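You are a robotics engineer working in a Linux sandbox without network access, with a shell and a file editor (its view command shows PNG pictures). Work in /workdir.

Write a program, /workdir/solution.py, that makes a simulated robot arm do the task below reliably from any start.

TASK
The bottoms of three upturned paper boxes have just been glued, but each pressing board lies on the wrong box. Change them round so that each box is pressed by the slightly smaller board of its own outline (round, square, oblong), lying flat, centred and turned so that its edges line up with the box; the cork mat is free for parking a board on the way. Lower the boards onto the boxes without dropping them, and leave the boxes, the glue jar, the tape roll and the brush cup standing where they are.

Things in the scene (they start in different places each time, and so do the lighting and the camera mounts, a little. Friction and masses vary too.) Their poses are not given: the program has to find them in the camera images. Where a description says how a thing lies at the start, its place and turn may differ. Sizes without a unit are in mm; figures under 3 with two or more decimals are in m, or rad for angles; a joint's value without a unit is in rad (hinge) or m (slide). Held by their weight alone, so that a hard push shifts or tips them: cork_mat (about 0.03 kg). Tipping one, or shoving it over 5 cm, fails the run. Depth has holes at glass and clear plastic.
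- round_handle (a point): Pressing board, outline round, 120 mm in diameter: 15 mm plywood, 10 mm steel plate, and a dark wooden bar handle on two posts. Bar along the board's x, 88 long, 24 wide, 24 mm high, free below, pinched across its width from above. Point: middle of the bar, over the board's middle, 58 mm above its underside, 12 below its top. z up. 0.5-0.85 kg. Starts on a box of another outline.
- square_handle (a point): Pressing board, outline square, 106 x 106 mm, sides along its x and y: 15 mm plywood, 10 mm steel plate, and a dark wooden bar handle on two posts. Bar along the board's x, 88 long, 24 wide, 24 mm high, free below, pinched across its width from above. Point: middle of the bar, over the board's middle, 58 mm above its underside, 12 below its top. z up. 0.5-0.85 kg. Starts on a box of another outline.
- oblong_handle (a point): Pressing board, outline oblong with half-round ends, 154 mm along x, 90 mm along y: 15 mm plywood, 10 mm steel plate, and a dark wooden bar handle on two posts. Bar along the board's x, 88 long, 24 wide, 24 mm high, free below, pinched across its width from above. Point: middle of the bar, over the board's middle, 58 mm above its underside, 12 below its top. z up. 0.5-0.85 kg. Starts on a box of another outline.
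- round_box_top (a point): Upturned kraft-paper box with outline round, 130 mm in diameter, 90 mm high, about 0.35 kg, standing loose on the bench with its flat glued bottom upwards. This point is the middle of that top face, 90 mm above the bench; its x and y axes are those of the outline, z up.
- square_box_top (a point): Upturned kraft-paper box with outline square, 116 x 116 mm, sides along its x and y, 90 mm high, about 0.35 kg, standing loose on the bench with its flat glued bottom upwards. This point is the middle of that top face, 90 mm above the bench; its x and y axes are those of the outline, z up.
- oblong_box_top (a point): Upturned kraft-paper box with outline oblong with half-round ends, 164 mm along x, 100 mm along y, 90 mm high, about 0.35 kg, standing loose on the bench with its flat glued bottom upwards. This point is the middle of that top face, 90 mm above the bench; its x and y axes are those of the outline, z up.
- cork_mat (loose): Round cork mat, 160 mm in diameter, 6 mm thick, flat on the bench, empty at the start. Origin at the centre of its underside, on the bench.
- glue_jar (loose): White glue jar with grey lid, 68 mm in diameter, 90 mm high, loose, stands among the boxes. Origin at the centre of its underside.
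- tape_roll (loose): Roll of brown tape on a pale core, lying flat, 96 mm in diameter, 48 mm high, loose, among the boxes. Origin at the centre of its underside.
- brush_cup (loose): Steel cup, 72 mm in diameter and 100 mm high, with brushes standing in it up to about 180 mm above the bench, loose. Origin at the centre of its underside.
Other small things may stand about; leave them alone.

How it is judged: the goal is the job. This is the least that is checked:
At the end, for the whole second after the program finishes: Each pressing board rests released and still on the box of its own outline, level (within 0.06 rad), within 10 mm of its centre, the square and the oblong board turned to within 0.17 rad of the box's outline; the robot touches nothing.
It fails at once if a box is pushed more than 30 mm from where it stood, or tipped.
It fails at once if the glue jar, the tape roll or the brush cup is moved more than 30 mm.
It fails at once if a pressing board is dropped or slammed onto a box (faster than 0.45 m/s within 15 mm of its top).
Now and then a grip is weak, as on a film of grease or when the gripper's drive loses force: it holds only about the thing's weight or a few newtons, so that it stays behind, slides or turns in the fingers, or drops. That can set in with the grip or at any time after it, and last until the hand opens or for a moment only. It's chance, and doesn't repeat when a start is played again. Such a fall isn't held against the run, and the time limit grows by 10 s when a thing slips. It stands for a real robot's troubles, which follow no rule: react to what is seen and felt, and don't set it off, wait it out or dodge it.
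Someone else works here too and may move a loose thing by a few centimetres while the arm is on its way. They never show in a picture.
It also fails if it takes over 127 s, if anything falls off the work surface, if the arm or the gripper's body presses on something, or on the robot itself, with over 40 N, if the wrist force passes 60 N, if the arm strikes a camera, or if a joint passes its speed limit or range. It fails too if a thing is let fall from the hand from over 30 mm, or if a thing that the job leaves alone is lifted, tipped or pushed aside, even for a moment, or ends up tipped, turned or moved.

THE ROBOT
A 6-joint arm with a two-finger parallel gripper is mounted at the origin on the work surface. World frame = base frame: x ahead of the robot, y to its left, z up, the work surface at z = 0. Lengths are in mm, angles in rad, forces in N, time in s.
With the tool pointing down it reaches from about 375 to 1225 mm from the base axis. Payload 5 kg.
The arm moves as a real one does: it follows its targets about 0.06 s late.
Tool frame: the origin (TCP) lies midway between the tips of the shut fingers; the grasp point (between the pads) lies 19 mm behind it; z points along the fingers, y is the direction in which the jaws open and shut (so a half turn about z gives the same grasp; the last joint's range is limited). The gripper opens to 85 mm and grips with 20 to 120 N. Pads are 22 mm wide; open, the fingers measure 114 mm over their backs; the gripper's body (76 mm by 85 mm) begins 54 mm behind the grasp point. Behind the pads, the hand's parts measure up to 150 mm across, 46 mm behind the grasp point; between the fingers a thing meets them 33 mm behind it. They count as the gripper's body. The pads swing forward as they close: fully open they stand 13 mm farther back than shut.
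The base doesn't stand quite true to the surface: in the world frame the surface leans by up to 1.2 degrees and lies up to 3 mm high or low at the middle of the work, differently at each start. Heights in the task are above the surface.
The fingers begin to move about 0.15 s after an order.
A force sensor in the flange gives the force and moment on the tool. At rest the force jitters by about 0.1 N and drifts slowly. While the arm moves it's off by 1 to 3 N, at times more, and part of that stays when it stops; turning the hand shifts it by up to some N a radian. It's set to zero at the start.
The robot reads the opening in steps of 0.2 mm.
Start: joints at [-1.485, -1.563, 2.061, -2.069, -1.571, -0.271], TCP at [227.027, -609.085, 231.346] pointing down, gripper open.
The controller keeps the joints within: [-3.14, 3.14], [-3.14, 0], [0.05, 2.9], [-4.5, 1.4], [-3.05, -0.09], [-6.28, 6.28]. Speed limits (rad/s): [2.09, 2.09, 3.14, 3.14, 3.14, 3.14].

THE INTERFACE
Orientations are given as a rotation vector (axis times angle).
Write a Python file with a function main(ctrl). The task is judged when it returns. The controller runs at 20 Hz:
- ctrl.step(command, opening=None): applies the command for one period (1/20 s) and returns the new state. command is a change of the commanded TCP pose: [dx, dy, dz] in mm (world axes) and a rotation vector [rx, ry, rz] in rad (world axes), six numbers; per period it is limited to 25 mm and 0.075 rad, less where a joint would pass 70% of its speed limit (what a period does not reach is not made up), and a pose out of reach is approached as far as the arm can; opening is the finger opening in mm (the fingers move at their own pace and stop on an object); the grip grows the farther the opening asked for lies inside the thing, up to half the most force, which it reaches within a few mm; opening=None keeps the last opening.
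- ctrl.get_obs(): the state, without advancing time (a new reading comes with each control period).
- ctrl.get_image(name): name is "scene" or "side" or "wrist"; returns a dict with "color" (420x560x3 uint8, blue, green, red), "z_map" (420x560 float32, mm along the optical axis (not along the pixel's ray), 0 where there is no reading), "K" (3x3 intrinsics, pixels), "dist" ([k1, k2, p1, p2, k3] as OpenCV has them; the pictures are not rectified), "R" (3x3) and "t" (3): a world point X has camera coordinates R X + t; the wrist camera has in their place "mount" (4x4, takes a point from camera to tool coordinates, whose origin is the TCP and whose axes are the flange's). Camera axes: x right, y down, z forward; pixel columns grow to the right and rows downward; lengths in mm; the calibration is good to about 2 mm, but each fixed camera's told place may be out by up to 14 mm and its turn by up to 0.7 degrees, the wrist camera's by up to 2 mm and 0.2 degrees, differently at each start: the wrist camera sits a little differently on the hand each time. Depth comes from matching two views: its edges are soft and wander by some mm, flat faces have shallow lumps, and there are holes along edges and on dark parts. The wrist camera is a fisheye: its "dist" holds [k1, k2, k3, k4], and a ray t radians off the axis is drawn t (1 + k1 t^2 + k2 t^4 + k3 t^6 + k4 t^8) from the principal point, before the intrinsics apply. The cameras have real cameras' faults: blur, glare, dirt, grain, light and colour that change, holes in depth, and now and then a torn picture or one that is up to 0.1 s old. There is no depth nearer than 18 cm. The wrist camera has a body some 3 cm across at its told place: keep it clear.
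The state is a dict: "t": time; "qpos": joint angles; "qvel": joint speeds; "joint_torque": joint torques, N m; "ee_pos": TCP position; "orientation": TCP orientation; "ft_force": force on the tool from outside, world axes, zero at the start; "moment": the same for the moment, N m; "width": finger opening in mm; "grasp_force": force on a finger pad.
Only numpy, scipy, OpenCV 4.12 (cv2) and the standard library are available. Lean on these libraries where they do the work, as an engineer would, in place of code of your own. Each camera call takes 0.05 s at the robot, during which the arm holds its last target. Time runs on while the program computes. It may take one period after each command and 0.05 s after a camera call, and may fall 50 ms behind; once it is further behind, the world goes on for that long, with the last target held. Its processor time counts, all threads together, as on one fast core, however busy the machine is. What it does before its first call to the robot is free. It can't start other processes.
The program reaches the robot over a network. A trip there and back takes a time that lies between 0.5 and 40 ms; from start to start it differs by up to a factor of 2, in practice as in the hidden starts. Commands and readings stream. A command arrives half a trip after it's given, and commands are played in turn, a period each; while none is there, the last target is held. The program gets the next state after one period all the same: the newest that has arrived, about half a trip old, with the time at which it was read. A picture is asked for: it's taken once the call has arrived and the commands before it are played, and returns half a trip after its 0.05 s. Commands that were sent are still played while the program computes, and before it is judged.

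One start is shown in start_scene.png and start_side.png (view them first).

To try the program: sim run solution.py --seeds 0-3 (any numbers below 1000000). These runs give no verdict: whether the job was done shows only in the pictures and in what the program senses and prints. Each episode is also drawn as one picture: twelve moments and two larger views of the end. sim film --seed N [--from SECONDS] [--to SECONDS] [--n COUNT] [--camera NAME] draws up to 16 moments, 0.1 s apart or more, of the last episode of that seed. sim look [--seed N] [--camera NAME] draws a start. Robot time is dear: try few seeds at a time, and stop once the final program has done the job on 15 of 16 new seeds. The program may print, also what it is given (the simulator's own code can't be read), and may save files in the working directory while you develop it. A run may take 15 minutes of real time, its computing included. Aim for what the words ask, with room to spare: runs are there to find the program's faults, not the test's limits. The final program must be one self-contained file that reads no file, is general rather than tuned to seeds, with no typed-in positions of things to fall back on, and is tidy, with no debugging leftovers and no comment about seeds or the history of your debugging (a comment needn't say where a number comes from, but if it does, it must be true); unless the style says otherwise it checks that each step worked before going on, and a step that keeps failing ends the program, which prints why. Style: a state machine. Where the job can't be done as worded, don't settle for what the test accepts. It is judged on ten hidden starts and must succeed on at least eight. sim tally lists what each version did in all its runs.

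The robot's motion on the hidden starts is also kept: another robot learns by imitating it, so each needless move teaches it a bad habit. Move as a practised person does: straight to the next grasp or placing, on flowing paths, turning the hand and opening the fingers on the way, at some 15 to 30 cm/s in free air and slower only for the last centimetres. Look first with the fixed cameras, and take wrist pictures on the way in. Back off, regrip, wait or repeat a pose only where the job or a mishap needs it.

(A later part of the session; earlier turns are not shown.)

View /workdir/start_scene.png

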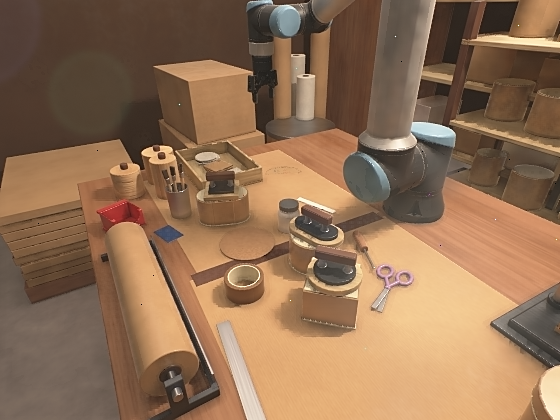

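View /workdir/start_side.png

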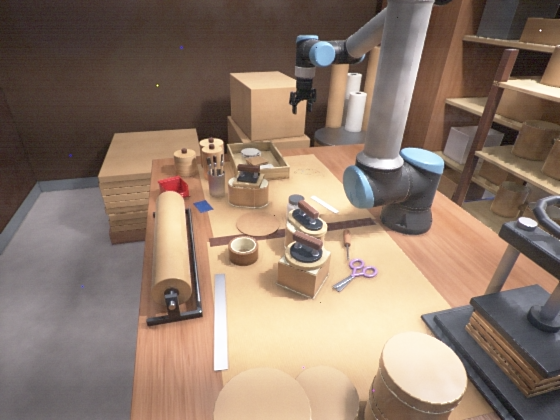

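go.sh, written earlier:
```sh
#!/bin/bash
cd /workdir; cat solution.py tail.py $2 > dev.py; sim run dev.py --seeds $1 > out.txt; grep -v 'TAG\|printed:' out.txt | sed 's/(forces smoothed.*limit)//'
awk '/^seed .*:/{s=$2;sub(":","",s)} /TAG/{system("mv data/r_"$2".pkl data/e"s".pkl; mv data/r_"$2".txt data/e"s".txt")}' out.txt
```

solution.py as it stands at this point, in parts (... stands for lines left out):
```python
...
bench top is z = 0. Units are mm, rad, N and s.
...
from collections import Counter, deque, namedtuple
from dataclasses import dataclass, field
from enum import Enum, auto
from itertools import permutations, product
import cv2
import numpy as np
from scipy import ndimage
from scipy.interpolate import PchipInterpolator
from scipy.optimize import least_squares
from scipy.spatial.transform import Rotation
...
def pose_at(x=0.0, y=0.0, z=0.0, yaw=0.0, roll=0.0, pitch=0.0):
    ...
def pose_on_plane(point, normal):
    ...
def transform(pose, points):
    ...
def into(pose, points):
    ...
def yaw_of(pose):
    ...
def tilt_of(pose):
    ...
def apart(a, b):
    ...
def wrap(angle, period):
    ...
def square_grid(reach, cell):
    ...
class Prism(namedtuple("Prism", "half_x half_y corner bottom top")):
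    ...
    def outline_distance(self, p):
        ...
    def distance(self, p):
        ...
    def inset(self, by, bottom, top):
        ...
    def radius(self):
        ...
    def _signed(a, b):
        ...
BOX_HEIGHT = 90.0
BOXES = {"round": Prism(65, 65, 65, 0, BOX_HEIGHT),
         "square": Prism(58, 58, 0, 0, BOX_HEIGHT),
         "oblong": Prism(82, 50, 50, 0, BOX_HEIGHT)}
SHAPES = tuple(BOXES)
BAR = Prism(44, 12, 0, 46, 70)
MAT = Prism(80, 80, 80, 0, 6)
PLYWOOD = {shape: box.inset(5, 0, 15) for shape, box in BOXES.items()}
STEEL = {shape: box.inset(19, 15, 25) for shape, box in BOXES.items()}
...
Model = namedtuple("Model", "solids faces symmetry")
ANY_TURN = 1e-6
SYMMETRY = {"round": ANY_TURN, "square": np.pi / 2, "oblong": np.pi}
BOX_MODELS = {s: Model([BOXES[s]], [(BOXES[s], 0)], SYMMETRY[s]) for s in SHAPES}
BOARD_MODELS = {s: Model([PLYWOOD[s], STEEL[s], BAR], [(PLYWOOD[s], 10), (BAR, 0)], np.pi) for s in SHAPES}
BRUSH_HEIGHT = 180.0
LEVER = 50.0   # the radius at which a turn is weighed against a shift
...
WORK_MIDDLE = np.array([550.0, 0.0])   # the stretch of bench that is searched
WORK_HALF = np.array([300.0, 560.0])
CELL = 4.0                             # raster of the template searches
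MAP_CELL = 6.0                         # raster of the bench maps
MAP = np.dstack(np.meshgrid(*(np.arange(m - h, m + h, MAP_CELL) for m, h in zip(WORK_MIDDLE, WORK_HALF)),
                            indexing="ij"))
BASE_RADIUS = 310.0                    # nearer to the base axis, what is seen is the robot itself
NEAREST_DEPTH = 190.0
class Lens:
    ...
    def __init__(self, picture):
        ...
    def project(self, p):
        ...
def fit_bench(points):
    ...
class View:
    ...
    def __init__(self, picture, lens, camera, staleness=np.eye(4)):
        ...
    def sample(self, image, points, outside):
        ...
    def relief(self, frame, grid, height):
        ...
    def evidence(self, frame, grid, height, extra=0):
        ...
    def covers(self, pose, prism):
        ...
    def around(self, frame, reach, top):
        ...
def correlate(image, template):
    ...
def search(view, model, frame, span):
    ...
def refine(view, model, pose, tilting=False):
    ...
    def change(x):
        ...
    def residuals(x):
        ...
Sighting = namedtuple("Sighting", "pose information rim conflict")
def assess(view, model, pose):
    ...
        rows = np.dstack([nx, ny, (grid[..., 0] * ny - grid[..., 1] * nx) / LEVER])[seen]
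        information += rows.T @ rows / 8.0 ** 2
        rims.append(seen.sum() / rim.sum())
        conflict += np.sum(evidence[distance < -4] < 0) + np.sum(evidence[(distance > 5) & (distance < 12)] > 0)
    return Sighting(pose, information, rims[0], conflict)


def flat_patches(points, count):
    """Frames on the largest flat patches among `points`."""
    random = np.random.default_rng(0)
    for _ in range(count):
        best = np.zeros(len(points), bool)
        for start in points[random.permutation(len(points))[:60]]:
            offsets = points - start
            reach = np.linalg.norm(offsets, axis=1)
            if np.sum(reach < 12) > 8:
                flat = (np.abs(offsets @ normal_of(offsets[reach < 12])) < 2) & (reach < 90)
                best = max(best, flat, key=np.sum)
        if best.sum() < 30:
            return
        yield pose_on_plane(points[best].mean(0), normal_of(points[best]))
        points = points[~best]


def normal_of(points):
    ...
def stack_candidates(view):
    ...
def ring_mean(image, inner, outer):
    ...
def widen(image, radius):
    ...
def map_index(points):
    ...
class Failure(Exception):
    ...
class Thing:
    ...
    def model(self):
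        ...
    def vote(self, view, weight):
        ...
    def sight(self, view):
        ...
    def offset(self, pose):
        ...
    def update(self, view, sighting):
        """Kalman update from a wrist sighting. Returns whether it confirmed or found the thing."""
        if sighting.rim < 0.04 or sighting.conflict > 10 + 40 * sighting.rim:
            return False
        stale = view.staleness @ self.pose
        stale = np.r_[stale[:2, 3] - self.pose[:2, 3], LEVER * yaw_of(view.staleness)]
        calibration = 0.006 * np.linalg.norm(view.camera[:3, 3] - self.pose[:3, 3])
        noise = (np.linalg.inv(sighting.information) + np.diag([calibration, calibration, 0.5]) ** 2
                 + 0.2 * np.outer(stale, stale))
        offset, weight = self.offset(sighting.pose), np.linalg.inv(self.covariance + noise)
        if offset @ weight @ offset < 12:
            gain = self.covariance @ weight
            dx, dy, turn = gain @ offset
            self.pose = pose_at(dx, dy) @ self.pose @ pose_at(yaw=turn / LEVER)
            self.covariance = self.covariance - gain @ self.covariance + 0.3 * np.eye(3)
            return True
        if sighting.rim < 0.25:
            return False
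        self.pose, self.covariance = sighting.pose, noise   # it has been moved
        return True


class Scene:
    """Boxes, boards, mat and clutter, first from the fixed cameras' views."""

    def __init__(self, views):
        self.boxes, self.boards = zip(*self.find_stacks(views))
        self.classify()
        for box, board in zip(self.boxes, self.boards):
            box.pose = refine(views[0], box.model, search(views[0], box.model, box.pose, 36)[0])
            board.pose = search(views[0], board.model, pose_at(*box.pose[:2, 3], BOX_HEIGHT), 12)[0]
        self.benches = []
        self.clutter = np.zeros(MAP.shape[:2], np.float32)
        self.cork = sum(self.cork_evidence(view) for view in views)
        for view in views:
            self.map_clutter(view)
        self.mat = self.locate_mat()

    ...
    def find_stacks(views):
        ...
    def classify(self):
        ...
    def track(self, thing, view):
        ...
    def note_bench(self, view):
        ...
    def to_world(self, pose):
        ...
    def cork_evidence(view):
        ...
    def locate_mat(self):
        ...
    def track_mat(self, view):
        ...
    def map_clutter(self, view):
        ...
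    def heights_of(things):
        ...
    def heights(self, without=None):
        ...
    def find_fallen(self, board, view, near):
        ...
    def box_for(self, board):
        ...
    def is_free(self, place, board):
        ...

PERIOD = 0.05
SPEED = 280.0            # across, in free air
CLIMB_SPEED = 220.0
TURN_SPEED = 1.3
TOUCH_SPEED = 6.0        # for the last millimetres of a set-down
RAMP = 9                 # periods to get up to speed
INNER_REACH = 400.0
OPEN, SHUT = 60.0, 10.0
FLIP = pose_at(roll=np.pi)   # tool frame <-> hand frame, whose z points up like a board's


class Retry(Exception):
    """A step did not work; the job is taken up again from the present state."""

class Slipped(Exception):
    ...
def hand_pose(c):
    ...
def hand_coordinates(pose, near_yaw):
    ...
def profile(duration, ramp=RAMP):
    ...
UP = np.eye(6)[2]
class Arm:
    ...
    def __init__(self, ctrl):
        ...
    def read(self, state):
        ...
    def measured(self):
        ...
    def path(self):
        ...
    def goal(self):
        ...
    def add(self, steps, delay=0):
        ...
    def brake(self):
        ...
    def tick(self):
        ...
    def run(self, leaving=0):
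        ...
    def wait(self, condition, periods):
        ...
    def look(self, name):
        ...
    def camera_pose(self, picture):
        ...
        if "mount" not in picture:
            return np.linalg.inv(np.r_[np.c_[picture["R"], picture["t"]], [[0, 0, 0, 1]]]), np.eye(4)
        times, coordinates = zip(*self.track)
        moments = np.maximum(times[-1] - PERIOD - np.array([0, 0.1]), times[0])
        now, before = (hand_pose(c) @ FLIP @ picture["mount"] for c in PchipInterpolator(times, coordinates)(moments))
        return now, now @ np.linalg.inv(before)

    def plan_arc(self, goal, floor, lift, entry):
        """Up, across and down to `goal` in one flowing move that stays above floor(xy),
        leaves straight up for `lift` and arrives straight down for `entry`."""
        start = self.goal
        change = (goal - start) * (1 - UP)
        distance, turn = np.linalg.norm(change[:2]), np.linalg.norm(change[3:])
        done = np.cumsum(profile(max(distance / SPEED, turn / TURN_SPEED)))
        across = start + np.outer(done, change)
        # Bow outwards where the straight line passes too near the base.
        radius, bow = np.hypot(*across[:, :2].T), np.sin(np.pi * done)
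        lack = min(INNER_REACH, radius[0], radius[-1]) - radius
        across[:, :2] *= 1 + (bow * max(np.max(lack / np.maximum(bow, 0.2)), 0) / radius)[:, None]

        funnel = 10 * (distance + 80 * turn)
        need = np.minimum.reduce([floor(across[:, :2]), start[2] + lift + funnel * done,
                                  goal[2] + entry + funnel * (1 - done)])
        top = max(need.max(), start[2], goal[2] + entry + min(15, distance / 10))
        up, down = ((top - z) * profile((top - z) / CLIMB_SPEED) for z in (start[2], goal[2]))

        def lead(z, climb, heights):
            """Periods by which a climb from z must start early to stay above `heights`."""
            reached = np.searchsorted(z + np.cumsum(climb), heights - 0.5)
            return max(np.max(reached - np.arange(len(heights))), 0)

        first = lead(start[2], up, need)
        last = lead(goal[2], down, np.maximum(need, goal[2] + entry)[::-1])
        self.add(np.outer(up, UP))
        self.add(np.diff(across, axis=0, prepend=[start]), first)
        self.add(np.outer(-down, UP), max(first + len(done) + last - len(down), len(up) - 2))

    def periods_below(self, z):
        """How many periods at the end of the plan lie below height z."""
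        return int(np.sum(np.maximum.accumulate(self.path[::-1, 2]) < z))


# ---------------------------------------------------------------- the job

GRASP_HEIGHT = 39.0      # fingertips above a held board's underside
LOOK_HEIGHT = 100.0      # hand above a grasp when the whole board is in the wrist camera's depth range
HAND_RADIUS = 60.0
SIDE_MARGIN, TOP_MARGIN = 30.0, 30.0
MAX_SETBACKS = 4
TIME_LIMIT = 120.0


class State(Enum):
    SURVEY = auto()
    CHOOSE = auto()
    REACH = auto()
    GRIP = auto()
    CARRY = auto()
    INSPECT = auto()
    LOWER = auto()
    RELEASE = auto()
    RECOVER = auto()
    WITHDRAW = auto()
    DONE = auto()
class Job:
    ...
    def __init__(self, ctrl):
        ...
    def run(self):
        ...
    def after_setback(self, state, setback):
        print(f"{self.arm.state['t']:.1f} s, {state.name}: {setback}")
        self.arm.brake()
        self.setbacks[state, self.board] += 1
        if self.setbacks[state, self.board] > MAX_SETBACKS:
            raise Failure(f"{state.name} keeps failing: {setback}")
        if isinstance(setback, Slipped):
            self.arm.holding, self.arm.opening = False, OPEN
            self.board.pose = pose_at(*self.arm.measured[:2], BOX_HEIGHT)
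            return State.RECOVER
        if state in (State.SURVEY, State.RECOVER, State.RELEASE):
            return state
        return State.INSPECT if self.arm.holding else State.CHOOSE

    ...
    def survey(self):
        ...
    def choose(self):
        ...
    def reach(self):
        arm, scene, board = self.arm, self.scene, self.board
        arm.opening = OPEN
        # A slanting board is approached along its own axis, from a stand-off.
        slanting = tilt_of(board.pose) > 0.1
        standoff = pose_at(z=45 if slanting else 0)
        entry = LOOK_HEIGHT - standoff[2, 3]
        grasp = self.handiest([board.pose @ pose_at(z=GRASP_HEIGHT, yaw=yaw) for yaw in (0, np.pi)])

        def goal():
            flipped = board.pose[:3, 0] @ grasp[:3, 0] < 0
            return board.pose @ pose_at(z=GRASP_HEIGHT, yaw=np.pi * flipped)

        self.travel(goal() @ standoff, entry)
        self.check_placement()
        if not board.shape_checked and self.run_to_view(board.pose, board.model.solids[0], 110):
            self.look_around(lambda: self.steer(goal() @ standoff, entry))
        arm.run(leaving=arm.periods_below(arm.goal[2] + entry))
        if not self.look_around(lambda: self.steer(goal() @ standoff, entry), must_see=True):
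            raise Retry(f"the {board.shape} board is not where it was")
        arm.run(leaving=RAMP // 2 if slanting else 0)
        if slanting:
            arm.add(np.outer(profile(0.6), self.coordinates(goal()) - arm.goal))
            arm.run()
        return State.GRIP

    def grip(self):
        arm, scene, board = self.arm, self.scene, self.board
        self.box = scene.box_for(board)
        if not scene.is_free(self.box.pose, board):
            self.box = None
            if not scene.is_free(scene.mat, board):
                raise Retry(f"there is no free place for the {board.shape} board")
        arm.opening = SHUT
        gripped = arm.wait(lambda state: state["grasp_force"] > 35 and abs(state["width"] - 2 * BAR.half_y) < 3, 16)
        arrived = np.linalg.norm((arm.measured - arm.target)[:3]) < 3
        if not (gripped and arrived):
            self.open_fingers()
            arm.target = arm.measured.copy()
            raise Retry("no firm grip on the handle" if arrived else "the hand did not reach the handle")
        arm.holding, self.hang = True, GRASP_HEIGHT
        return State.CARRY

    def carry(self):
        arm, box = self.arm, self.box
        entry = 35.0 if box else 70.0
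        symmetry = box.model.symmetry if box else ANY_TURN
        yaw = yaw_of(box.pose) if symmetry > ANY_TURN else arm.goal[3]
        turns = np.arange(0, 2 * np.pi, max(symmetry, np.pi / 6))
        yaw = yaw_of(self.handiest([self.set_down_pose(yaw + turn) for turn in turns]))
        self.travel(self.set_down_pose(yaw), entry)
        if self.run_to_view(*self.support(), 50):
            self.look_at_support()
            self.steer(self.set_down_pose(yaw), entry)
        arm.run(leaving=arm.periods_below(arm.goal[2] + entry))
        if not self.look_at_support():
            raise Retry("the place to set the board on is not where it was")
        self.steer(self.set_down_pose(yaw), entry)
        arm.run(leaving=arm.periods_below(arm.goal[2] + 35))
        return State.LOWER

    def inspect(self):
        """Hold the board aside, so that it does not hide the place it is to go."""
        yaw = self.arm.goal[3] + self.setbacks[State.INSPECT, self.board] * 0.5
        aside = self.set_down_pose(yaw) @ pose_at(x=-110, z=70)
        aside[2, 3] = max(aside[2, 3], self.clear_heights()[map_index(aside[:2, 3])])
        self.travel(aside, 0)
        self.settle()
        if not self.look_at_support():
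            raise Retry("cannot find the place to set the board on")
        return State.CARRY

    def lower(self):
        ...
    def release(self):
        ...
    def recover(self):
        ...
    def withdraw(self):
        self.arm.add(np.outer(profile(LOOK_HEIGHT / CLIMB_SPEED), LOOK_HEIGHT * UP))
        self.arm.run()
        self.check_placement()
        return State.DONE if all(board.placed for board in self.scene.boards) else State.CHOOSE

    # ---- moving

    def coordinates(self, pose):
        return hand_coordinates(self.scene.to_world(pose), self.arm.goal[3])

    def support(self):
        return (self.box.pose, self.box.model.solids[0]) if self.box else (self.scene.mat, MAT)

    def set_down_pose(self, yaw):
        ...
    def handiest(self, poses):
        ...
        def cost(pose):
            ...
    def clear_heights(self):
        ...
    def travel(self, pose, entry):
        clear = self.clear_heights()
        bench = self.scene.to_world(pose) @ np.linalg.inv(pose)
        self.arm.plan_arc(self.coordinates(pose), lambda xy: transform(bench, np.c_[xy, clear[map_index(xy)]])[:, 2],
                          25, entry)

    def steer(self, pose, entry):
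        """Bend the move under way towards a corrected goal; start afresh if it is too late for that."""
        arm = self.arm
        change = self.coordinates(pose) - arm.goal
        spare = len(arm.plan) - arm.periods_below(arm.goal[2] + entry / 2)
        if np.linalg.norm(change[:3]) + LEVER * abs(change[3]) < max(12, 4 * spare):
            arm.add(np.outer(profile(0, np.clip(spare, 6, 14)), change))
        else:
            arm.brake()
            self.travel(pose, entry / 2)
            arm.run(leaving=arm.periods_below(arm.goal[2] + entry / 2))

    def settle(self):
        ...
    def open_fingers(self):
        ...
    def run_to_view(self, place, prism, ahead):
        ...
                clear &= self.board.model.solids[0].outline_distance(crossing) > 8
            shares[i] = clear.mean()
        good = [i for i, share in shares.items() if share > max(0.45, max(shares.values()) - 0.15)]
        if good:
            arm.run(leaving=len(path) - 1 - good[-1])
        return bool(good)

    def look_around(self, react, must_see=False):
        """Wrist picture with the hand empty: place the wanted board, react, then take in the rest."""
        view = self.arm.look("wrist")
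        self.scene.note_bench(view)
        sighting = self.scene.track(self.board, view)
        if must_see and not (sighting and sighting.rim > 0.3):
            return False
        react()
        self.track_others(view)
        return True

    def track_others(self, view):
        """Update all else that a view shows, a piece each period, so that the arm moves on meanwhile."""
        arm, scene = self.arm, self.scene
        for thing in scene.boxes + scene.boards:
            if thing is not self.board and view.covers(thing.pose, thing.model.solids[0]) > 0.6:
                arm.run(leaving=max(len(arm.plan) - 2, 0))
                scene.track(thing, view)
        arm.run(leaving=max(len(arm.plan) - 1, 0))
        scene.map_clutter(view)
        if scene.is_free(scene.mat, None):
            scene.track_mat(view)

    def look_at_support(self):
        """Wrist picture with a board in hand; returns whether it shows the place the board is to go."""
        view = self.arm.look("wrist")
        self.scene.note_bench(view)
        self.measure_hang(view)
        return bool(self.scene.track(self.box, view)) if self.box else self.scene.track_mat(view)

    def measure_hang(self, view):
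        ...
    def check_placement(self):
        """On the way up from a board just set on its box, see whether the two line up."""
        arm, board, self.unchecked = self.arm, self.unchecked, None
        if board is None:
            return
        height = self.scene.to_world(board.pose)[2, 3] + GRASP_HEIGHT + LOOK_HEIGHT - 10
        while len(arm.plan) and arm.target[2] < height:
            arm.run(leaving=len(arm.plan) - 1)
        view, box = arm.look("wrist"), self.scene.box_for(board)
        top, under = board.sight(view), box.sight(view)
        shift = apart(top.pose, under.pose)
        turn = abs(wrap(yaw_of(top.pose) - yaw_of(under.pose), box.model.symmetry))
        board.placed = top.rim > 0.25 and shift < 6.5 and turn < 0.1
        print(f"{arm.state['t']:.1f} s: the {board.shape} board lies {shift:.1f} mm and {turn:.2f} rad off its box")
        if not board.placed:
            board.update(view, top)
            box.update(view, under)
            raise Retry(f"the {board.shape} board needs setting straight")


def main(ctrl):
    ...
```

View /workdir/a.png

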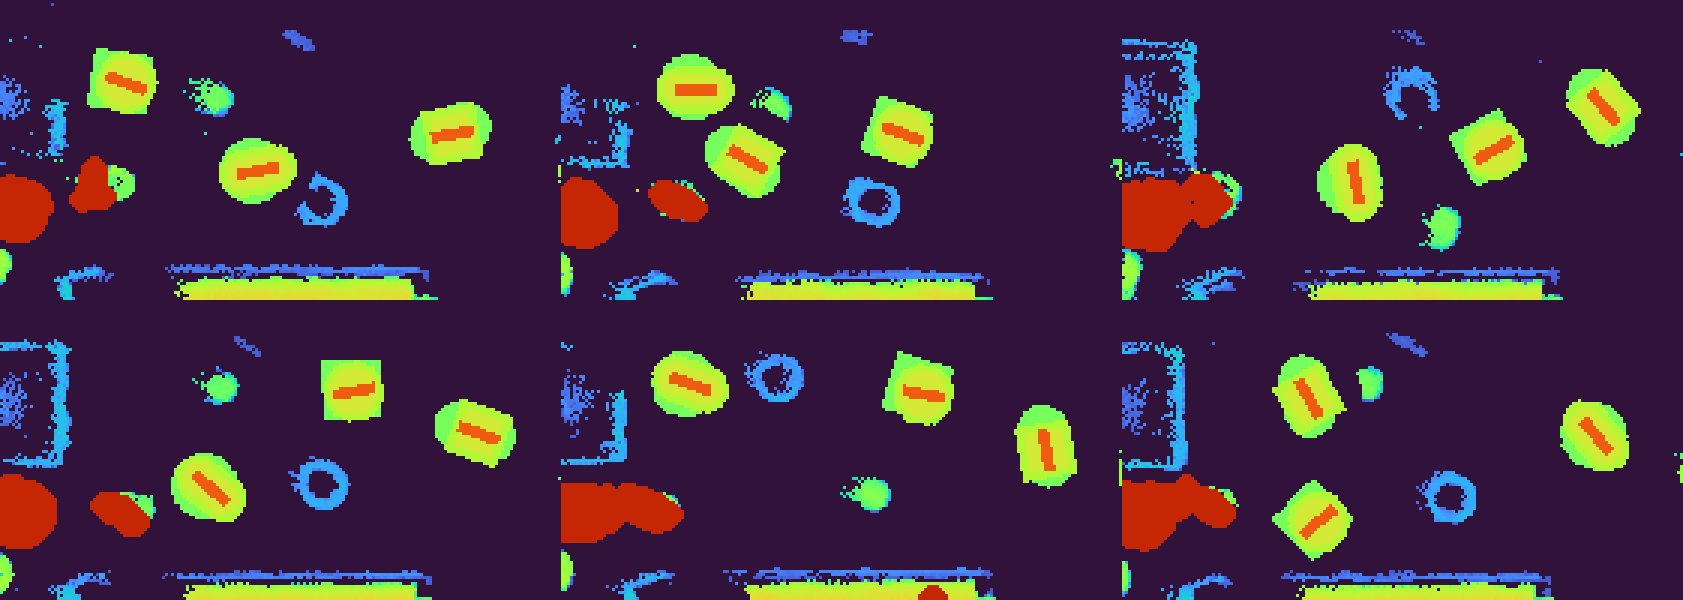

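```bash
cd /workdir; python3 - <<'E'
s=open('solution.py').read()
s=s.replace('''    def coordinates(self, pose):''','''    def tour_length(self, first):
        """The way the hand has to go if `first` is the board that is parked."""
        scene = self.scene
        stops, vacated = [hand_pose(self.arm.goal), first.pose, scene.mat], first.pose
        for _ in range(len(SHAPES) - 1):
            board = min(scene.boards, key=lambda board: apart(scene.box_for(board).pose, vacated))
            stops, vacated = stops + [board.pose, vacated], board.pose
        stops += [scene.mat, vacated]
        return sum(map(apart, stops, stops[1:]))

    def coordinates(self, pose):''')
s=s.replace('''            board.pose = search(views[0], board.model, pose_at(*box.pose[:2, 3], BOX_HEIGHT), 12)[0]
''','''            yaw = yaw_of(search(views[0], board.model, board.pose, 24)[0])
            board.pose = pose_at(*box.pose[:2, 3], BOX_HEIGHT, yaw)
''')
open('solution.py','w').write(s)
E
./go.sh 5 && cat data/e5.txt
```

```text
seed 5: ran (30.09 s, 0.91 s of it while the program computed)
  peaks : {'wrist_N': 11.37, 'joint_speed': 0.58}
    14.0 s, CARRY: the place to set the board on is not where it was
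    18.6 s: the oblong board lies 0.8 mm and 0.01 rad off its box
    28.3 s: the round board lies 1.9 mm and 0.00 rad off its box
    28.3 s, REACH: the round board needs setting straight
    28.4 s, REACH: the square board is not where it was
    28.4 s, REACH: the square board is not where it was
    28.5 s, REACH: the square board is not where it was
    28.6 s, REACH: the square board is not where it was
    Stopped: REACH keeps failing: the square board is not where it was
seed 5 drawn, picture: /workdir/pics/film_12_5.png
1 run
0.00 == SURVEY 
0.07 look 0 scene [ 227.03 -609.08  231.34   -1.21] benchz 10.9 stale [0. 0. 0.]
0.15 look 1 side [ 227.02 -609.09  231.36   -1.21] benchz 12.6 stale [0. 0. 0.]
0.15 oblong box [ 440.11 -193.16    0.      0.2 ] [685.92 699.86 802.61]
0.15 square box [ 686.54 -181.44    0.      0.79] [525.04 650.47 480.15]
0.15 round box [518.88 381.39   0.    -0.12] [529.41 325.08 354.26]
0.15 square board [ 440.11 -193.16   90.      0.52] [1146.14 1150.85 1103.44]
0.15 round board [ 686.54 -181.44   90.     -0.87] [1282.46 1219.75 1121.92]
0.15 oblong board [518.88 381.39  90.     0.7 ] [1036.48  998.91 1209.96]
0.15 mat [484.  82.]
0.88 look 2 wrist [ 227.02 -609.09  231.36   -1.21] benchz -7.6 stale [0. 0. 0.]
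0.88 == CHOOSE 
0.88 == REACH square
3.02 look 3 wrist [ 439.93 -193.44  231.59   -2.62] benchz -6.7 stale [ 2.72  9.32 -6.  ]
3.02    sight square board [ 435.28 -196.12   90.      0.47] off [-4.82 -2.95 -2.61] rim 0.90 conf 0
3.02       -> True [ 435.44 -195.97   90.      0.48] [2.91 3.83 1.61]
3.18    sight oblong box [ 432.27 -193.51    0.      0.16] off [-7.84 -0.35 -1.97] rim 0.24 conf 1
3.18       -> True [ 432.63 -192.68    0.      0.19] [3.43 5.   4.06]
3.23    mat True [478.  88.]
3.78 == GRIP square
4.23 == CARRY square
6.07 look 4 wrist [477.38  87.16 117.76  -2.67] benchz -1.4 stale [  0.98   8.67 -16.95]
6.07    mat True [478.  82.]
6.22 == LOWER square
7.72    touch gap -0.6 hang 39.0 [-5.9  -5.91  6.32 11.08  6.04 -3.57]
7.72 == RELEASE square
7.97 == CHOOSE square
7.97 == REACH oblong
9.85 look 5 wrist [518.84 379.22 235.17  -2.44] benchz 2.7 stale [ 1.51  8.34 -6.03]
9.85    sight oblong board [508.29 384.01  90.     0.72] off [-10.59   2.62   0.87] rim 0.88 conf 0
9.85       -> True [508.51 383.88  90.     0.71] [2.35 4.22 1.65]
10.02    sight round box [514.68 380.88   0.    -0.02] off [-4.2  -0.51  0.  ] rim 0.28 conf 2
10.02       -> True [514.9  381.03   0.    -0.12] [3.43 4.86 5.02]
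10.12    sight square board [477.28  80.54   6.    -2.68] off [-0.72 -1.46 -0.7 ] rim 0.67 conf 1
10.12       -> True [477.76  81.63   6.    -2.68] [2.22 2.57 1.6 ]
10.62 == GRIP oblong
11.07 == CARRY oblong
13.35 look 6 wrist [449.13 -67.84 172.48  -2.84] benchz -4.1 stale [ -5.12 -24.79   0.08]
13.35    sight oblong box [ 429.74 -191.36    0.      0.24] off [-2.89  1.33  2.44] rim 0.89 conf 0
13.35       -> True [ 430.72 -191.71    0.      0.23] [2.34 4.46 1.66]
14.04 look 7 wrist [ 430.64 -192.88  160.07   -2.91] benchz -6.7 stale [-1.39 -7.65 -6.08]
14.04    sight oblong box [ 431.36 -191.98    0.      0.2 ] off [ 0.65 -0.27 -1.69] rim 0.04 conf 0
14.04       -> False [ 430.72 -191.71    0.      0.23] [2.34 4.46 1.66]
14.04 == INSPECT oblong
15.32 look 8 wrist [ 537.41 -168.63  193.2    -2.91] benchz -6.1 stale [ 0.   -0.03  0.05]
15.32    sight oblong box [ 432.29 -191.55    0.      0.21] off [ 1.57  0.15 -1.38] rim 0.65 conf 0
15.32       -> True [ 431.36 -191.41    0.      0.22] [1.73 2.07 1.4 ]
15.32 == CARRY oblong
15.71 look 9 wrist [ 511.7  -174.42  193.18   -2.91] benchz -6.3 stale [-12.53  -2.75   0.  ]
15.71    sight oblong box [ 432.58 -191.36    0.      0.22] off [1.23 0.05 0.1 ] rim 0.62 conf 0
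15.71       -> True [ 431.45 -191.47    0.      0.22] [1.75 1.68 1.36]
16.24 look 10 wrist [ 431.45 -192.63  164.61   -2.92] benchz -6.0 stale [ -8.47  -1.77 -13.2 ]
16.24    sight oblong box [ 431.34 -191.81    0.      0.18] off [-0.1  -0.34 -2.13] rim 0.08 conf 0
16.24       -> True [ 431.44 -191.44    0.      0.22] [1.74 1.74 1.46]
16.24 == LOWER oblong
17.59    touch gap 0.0 hang 39.0 [-6.78 -6.85 -1.12  2.79  2.38  1.74]
17.59 == RELEASE oblong
17.84 == CHOOSE oblong
17.84 == REACH round
18.57 look 11 wrist [ 457.84 -192.63  214.68   -3.03] benchz -6.9 stale [11.13  4.18 20.36]
18.57    sight oblong board [ 430.5  -190.57   90.     -2.92] off [-0.94  0.87  0.05] rim 0.88 conf 0
18.57    sight oblong box [ 431.24 -190.82    0.      0.23] off [-0.2   0.62  0.4 ] rim 0.05 conf 0
19.12 look 12 wrist [ 562.98 -188.27  238.37   -3.48] benchz -6.0 stale [27.61  7.99  0.26]
19.12    sight round board [ 678.84 -172.     90.     -0.96] off [-7.71  9.44 -4.12] rim 0.30 conf 0
19.12       -> True [ 683.32 -175.06   90.     -0.87] [8.78 6.09 5.02]
19.22    sight oblong box [ 428.43 -196.23    0.      0.4 ] off [-3.02 -4.79  8.73] rim 0.00 conf 2
19.22       -> False [ 431.44 -191.44    0.      0.22] [1.74 1.74 1.46]
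19.32    sight square board [476.63  84.56   6.    -2.66] off [-1.13  2.93  0.6 ] rim 0.62 conf 0
19.32       -> True [477.84  82.87   6.    -2.67] [2.27 2.05 1.38]
19.42    sight oblong board [ 430.42 -190.4    90.     -2.91] off [-1.02  1.04  0.53] rim 0.98 conf 0
19.42       -> True [ 431.09 -190.56   90.     -2.91] [2.78 1.99 1.61]
19.80 look 13 wrist [ 683.32 -177.14  225.34   -4.01] benchz -4.9 stale [10.17  3.74 -6.08]
19.80    sight round board [ 680.02 -172.41   90.     -0.94] off [-3.3   2.64 -3.49] rim 0.82 conf 1
19.80       -> True [ 679.96 -172.61   90.     -0.92] [3.22 1.83 2.73]
19.97    sight oblong box [ 430.42 -189.3     0.      0.29] off [-1.02  2.14  3.48] rim 0.12 conf 0
19.97       -> True [ 431.29 -191.07    0.      0.23] [1.73 1.73 1.52]
20.07    sight square box [ 676.43 -179.12    0.      0.8 ] off [-10.11   2.33   0.01] rim 0.22 conf 2
20.07       -> True [ 677.26 -179.14    0.      0.79] [4.37 2.89 1.77]
20.17    sight square board [477.74  86.48   6.    -2.67] off [-0.1   3.61  0.2 ] rim 0.54 conf 0
20.17       -> True [477.49  83.85   6.    -2.67] [2.23 1.86 1.31]
20.27    sight oblong board [ 431.78 -188.79   90.     -2.92] off [ 0.69  1.77 -0.38] rim 0.88 conf 0
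20.27       -> True [ 431.06 -190.32   90.     -2.91] [2.26 1.93 1.32]
20.57 == GRIP round
21.02 == CARRY round
23.45 look 14 wrist [534.79 310.29 182.35  -4.06] benchz 3.3 stale [-7.71 25.66  0.  ]
23.45    sight round box [514.72 384.02   0.    -0.18] off [-0.18  2.99 -0.  ] rim 0.70 conf 0
23.45       -> True [515.28 381.69   0.    -0.12] [2.03 3.94 5.05]
23.93 look 15 wrist [514.7  379.12 170.47  -4.06] benchz 5.1 stale [-2.46  8.59 -5.74]
23.93    sight round box [516.01 385.42   0.    -0.06] off [0.73 3.72 0.  ] rim 0.26 conf 0
23.93       -> True [515.34 383.12   0.    -0.12] [1.83 3.1  5.07]
23.93 == LOWER round
25.28    touch gap 0.1 hang 39.0 [-5.59 -5.74  1.7   5.08  4.37  4.05]
25.28 == RELEASE round
25.53 == CHOOSE round
25.53 == REACH square
28.27 look 16 wrist [477.29  83.23  44.18  -2.67] benchz -1.5 stale [-0.01  0.01 -3.45]
28.27    sight round board [515.34 383.12  90.     2.22] off [0. 0. 0.] rim 0.00 conf 0
28.27    sight round box [514.74 384.95   0.    -0.23] off [-0.61  1.83 -0.  ] rim 0.00 conf 0
28.27       -> False [515.34 383.12  90.     2.22] [3. 3. 3.]
28.27       -> False [515.34 383.12   0.    -0.12] [1.83 3.1  5.07]
28.27 == CHOOSE square
28.27 == REACH square
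28.35 look 17 wrist [477.45  83.22  44.29  -2.67] benchz -1.6 stale [ 0.13 -0.01 -0.61]
28.35    sight square board [476.88  80.33   6.    -2.65] off [-0.61 -3.51  0.94] rim 0.10 conf 0
28.35       -> True [477.22  82.8    6.    -2.67] [2.28 1.64 1.42]
28.35 == CHOOSE square
28.35 == REACH square
28.43 look 18 wrist [477.47  83.22  44.35  -2.67] benchz -1.6 stale [ 0.09 -0.    0.11]
28.43    sight square board [479.99  82.1    6.    -2.69] off [ 2.77 -0.7  -1.03] rim 0.10 conf 0
28.43       -> True [477.17  82.59   6.    -2.67] [2.34 1.52 1.52]
28.43 == CHOOSE square
28.43 == REACH square
28.52 look 19 wrist [477.48  83.21  44.37  -2.67] benchz -1.6 stale [0.01 0.   0.05]
28.52    sight square board [478.48  82.21   6.    -2.68] off [ 1.31 -0.38 -0.72] rim 0.10 conf 0
28.52       -> True [477.15  82.48   6.    -2.67] [2.4  1.45 1.61]
28.52 == CHOOSE square
28.52 == REACH square
28.60 look 20 wrist [477.5   83.21  44.38  -2.67] benchz -1.6 stale [ 0.   -0.    0.02]
28.60    sight square board [476.63  81.22   6.    -2.68] off [-0.52 -1.26 -0.47] rim 0.10 conf 0
28.60       -> True [477.1   82.21   6.    -2.67] [2.46 1.4  1.7 ]
```

```bash
cd /workdir; cat > ed.py <<'E'
def ed(*pairs):
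    s=open('/workdir/solution.py').read()
    for a,b in zip(pairs[::2],pairs[1::2]):
        assert s.count(a)==1,(s.count(a),a)
        s=s.replace(a,b)
    open('/workdir/solution.py','w').write(s)
def block(a,b,new):
    s=open('/workdir/solution.py').read();i=s.index(a);j=s.index(b,i+1)
    open('/workdir/solution.py','w').write(s[:i]+new+s[j:])
E
python3 - <<'E'
from ed import *
ed('def plan_arc(self, goal, floor, lift, entry):','def plan_arc(self, goal, floor, entry, rise):',
'''        leaves straight up for `lift` and arrives straight down for `entry`."""''','''        climbs by at least `rise` and arrives straight down for the last `entry`."""''',
'start[2] + lift + funnel','start[2] + LIFT + funnel',
'top = max(need.max(), start[2], goal[2] + entry + min(15, distance / 10))','top = max(need.max(), start[2] + rise, goal[2] + entry + min(20, distance / 10))',
'INNER_REACH = 400.0\n','LIFT = 25.0              # straight up before moving across\nINNER_REACH = 400.0\n',
'''LOOK_HEIGHT = 100.0      # hand above a grasp when the whole board is in the wrist camera's depth range
''','''LOOK_HEIGHT = 90.0       # hand above a grasp when the whole board is in the wrist camera's depth range
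STEADYING = 12.0         # straight descent before the last picture, so that an old one does no harm
''',
'entry = LOOK_HEIGHT - standoff[2, 3]','entry = LOOK_HEIGHT + STEADYING - standoff[2, 3]',
'''            self.look_around(lambda: self.steer(goal() @ standoff, entry))
        arm.run(leaving=arm.periods_below(arm.goal[2] + entry))
        if not self.look_around(lambda: self.steer(goal() @ standoff, entry), must_see=True):
            raise Retry(f"the {board.shape} board is not where it was")
''','''            view, _ = self.look_at_board()
            self.steer(goal() @ standoff, entry)
            self.track_others(view)
        self.track_others(self.close_in(self.look_at_board, lambda: goal() @ standoff, entry))
''',
'arm, scene, board = self.arm, self.scene, self.board\n        arm.opening = OPEN','arm, board = self.arm, self.board\n        arm.opening = OPEN',
'entry = 35.0 if box else 70.0','entry = STEADYING + (LOWER_HEIGHT if box else 2 * LOWER_HEIGHT)',
'HAND_RADIUS = 60.0','LOWER_HEIGHT = 30.0      # board above its support when the set-down begins\nHAND_RADIUS = 60.0',
'''        arm.run(leaving=arm.periods_below(arm.goal[2] + entry))
        if not self.look_at_support():
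            raise Retry("the place to set the board on is not where it was")
        self.steer(self.set_down_pose(yaw), entry)
        arm.run(leaving=arm.periods_below(arm.goal[2] + 35))
''','''        self.close_in(self.look_at_support, lambda: self.set_down_pose(yaw), entry)
        arm.run(leaving=arm.periods_below(arm.goal[2] + LOWER_HEIGHT))
''',
'''        self.arm.plan_arc(self.coordinates(pose), lambda xy: transform(bench, np.c_[xy, clear[map_index(xy)]])[:, 2],
                          25, entry)
''','''
        def floor(xy):
            return transform(bench, np.c_[xy, clear[map_index(xy)]])[:, 2]

        self.arm.plan_arc(self.coordinates(pose), floor, entry, rise=LOOK_HEIGHT if self.unchecked else 0)
''',
'''start afresh if it is too late for that."""''','''if it is too late for that,
        break the descent off, head for the goal afresh and return False."""''',
'''change))
        else:
            arm.brake()
            self.travel(pose, entry / 2)
            arm.run(leaving=arm.periods_below(arm.goal[2] + entry / 2))
''','''change))
            return True
        arm.brake()
        self.travel(pose, entry - STEADYING)
        return False

    def close_in(self, look, goal, entry):
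        """Take the last picture as the descent begins and steer by it; returns its view."""
        arm, height = self.arm, entry - STEADYING
        for _ in range(3):
            arm.run(leaving=arm.periods_below(arm.goal[2] + height))
            view, seen = look()
            if not seen:
                break
            if self.steer(goal(), entry):
                return view
            height = entry - 2 * STEADYING
        raise Retry("the goal is not where it was")
''',
'''        height = self.scene.to_world(board.pose)[2, 3] + GRASP_HEIGHT + LOOK_HEIGHT - 10
''','''        height = arm.target[2] + LOOK_HEIGHT - 8
''',
'''LOOK_HEIGHT * UP))
        self.arm.run()
        self.check_placement()
''','''LOOK_HEIGHT * UP))
        self.check_placement()
        self.arm.run()
''',
'if not self.look_at_support():\n            raise Retry("cannot find','if not self.look_at_support()[1]:\n            raise Retry("cannot find',
'''; returns whether it shows the place the board is to go."""''',''': the view, and whether it bears out where the support is."""''',
'''        return bool(self.scene.track(self.box, view)) if self.box else self.scene.track_mat(view)
''','''        if self.box is None:
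            return view, self.scene.track_mat(view)
        self.scene.track(self.box, view)
        # The held board may hide nearly all of the box, but only if the box is right under it.
        return view, plausible(assess(view, self.box.model, self.box.pose))
''',
'if sighting.rim < 0.04 or sighting.conflict > 10 + 40 * sighting.rim:','if sighting.rim < 0.04 or not plausible(sighting):',
'def flat_patches(','''def plausible(sighting):
    return sighting.conflict < 8 + 40 * sighting.rim


def flat_patches(''')
block('    def look_around','    def track_others','''    def look_at_board(self):
        """Wrist picture with the hand empty: the view, and whether it shows the wanted board well."""
        view = self.arm.look("wrist")
        self.scene.note_bench(view)
        sighting = self.scene.track(self.board, view)
        return view, sighting is not None and sighting.rim > 0.3

''')
E
./go.sh 0-3
```

```text
seed 0: ran (34.81 s, 0.95 s of it while the program computed)
  peaks : {'wrist_N': 11.79, 'joint_speed': 0.38}
    6.5 s, CARRY: the goal is not where it was
    19.6 s: the square board lies 2.0 mm and 0.01 rad off its box
    27.0 s: the oblong board lies 2.2 mm and 0.01 rad off its box
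    33.1 s: the round board lies 2.2 mm and 0.00 rad off its box
    Done: each board lies on its own box.
seed 1: ran (19.12 s, 0.75 s of it while the program computed)
  peaks : {'wrist_N': 12.61, 'joint_speed': 0.28}
    7.4 s, CARRY: the goal is not where it was
    10.0 s, CARRY: the goal is not where it was
    12.6 s, CARRY: the goal is not where it was
    15.1 s, CARRY: the goal is not where it was
    17.6 s, CARRY: the goal is not where it was
    Stopped: CARRY keeps failing: the goal is not where it was
seed 2: ran (16.96 s, 0.73 s of it while the program computed)
  peaks : {'wrist_N': 11.79, 'joint_speed': 0.34}
    6.6 s, CARRY: the goal is not where it was
    8.8 s, CARRY: the goal is not where it was
    11.1 s, CARRY: the goal is not where it was
    13.3 s, CARRY: the goal is not where it was
    15.5 s, CARRY: the goal is not where it was
    Stopped: CARRY keeps failing: the goal is not where it was
seed 3: ran (21.22 s, 0.81 s of it while the program computed)
  peaks : {'wrist_N': 12.36, 'joint_speed': 0.31}
    7.0 s, CARRY: the goal is not where it was
    10.2 s, CARRY: the goal is not where it was
    13.4 s, CARRY: the goal is not where it was
    16.5 s, CARRY: the goal is not where it was
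    19.7 s, CARRY: the goal is not where it was
    Stopped: CARRY keeps failing: the goal is not where it was
seed 0 drawn, picture: /workdir/pics/film_16_0.png
seed 1 drawn, picture: /workdir/pics/film_16_1.png
seed 2 drawn, picture: /workdir/pics/film_16_2.png
seed 3 drawn, picture: /workdir/pics/film_16_3.png
4 run
```

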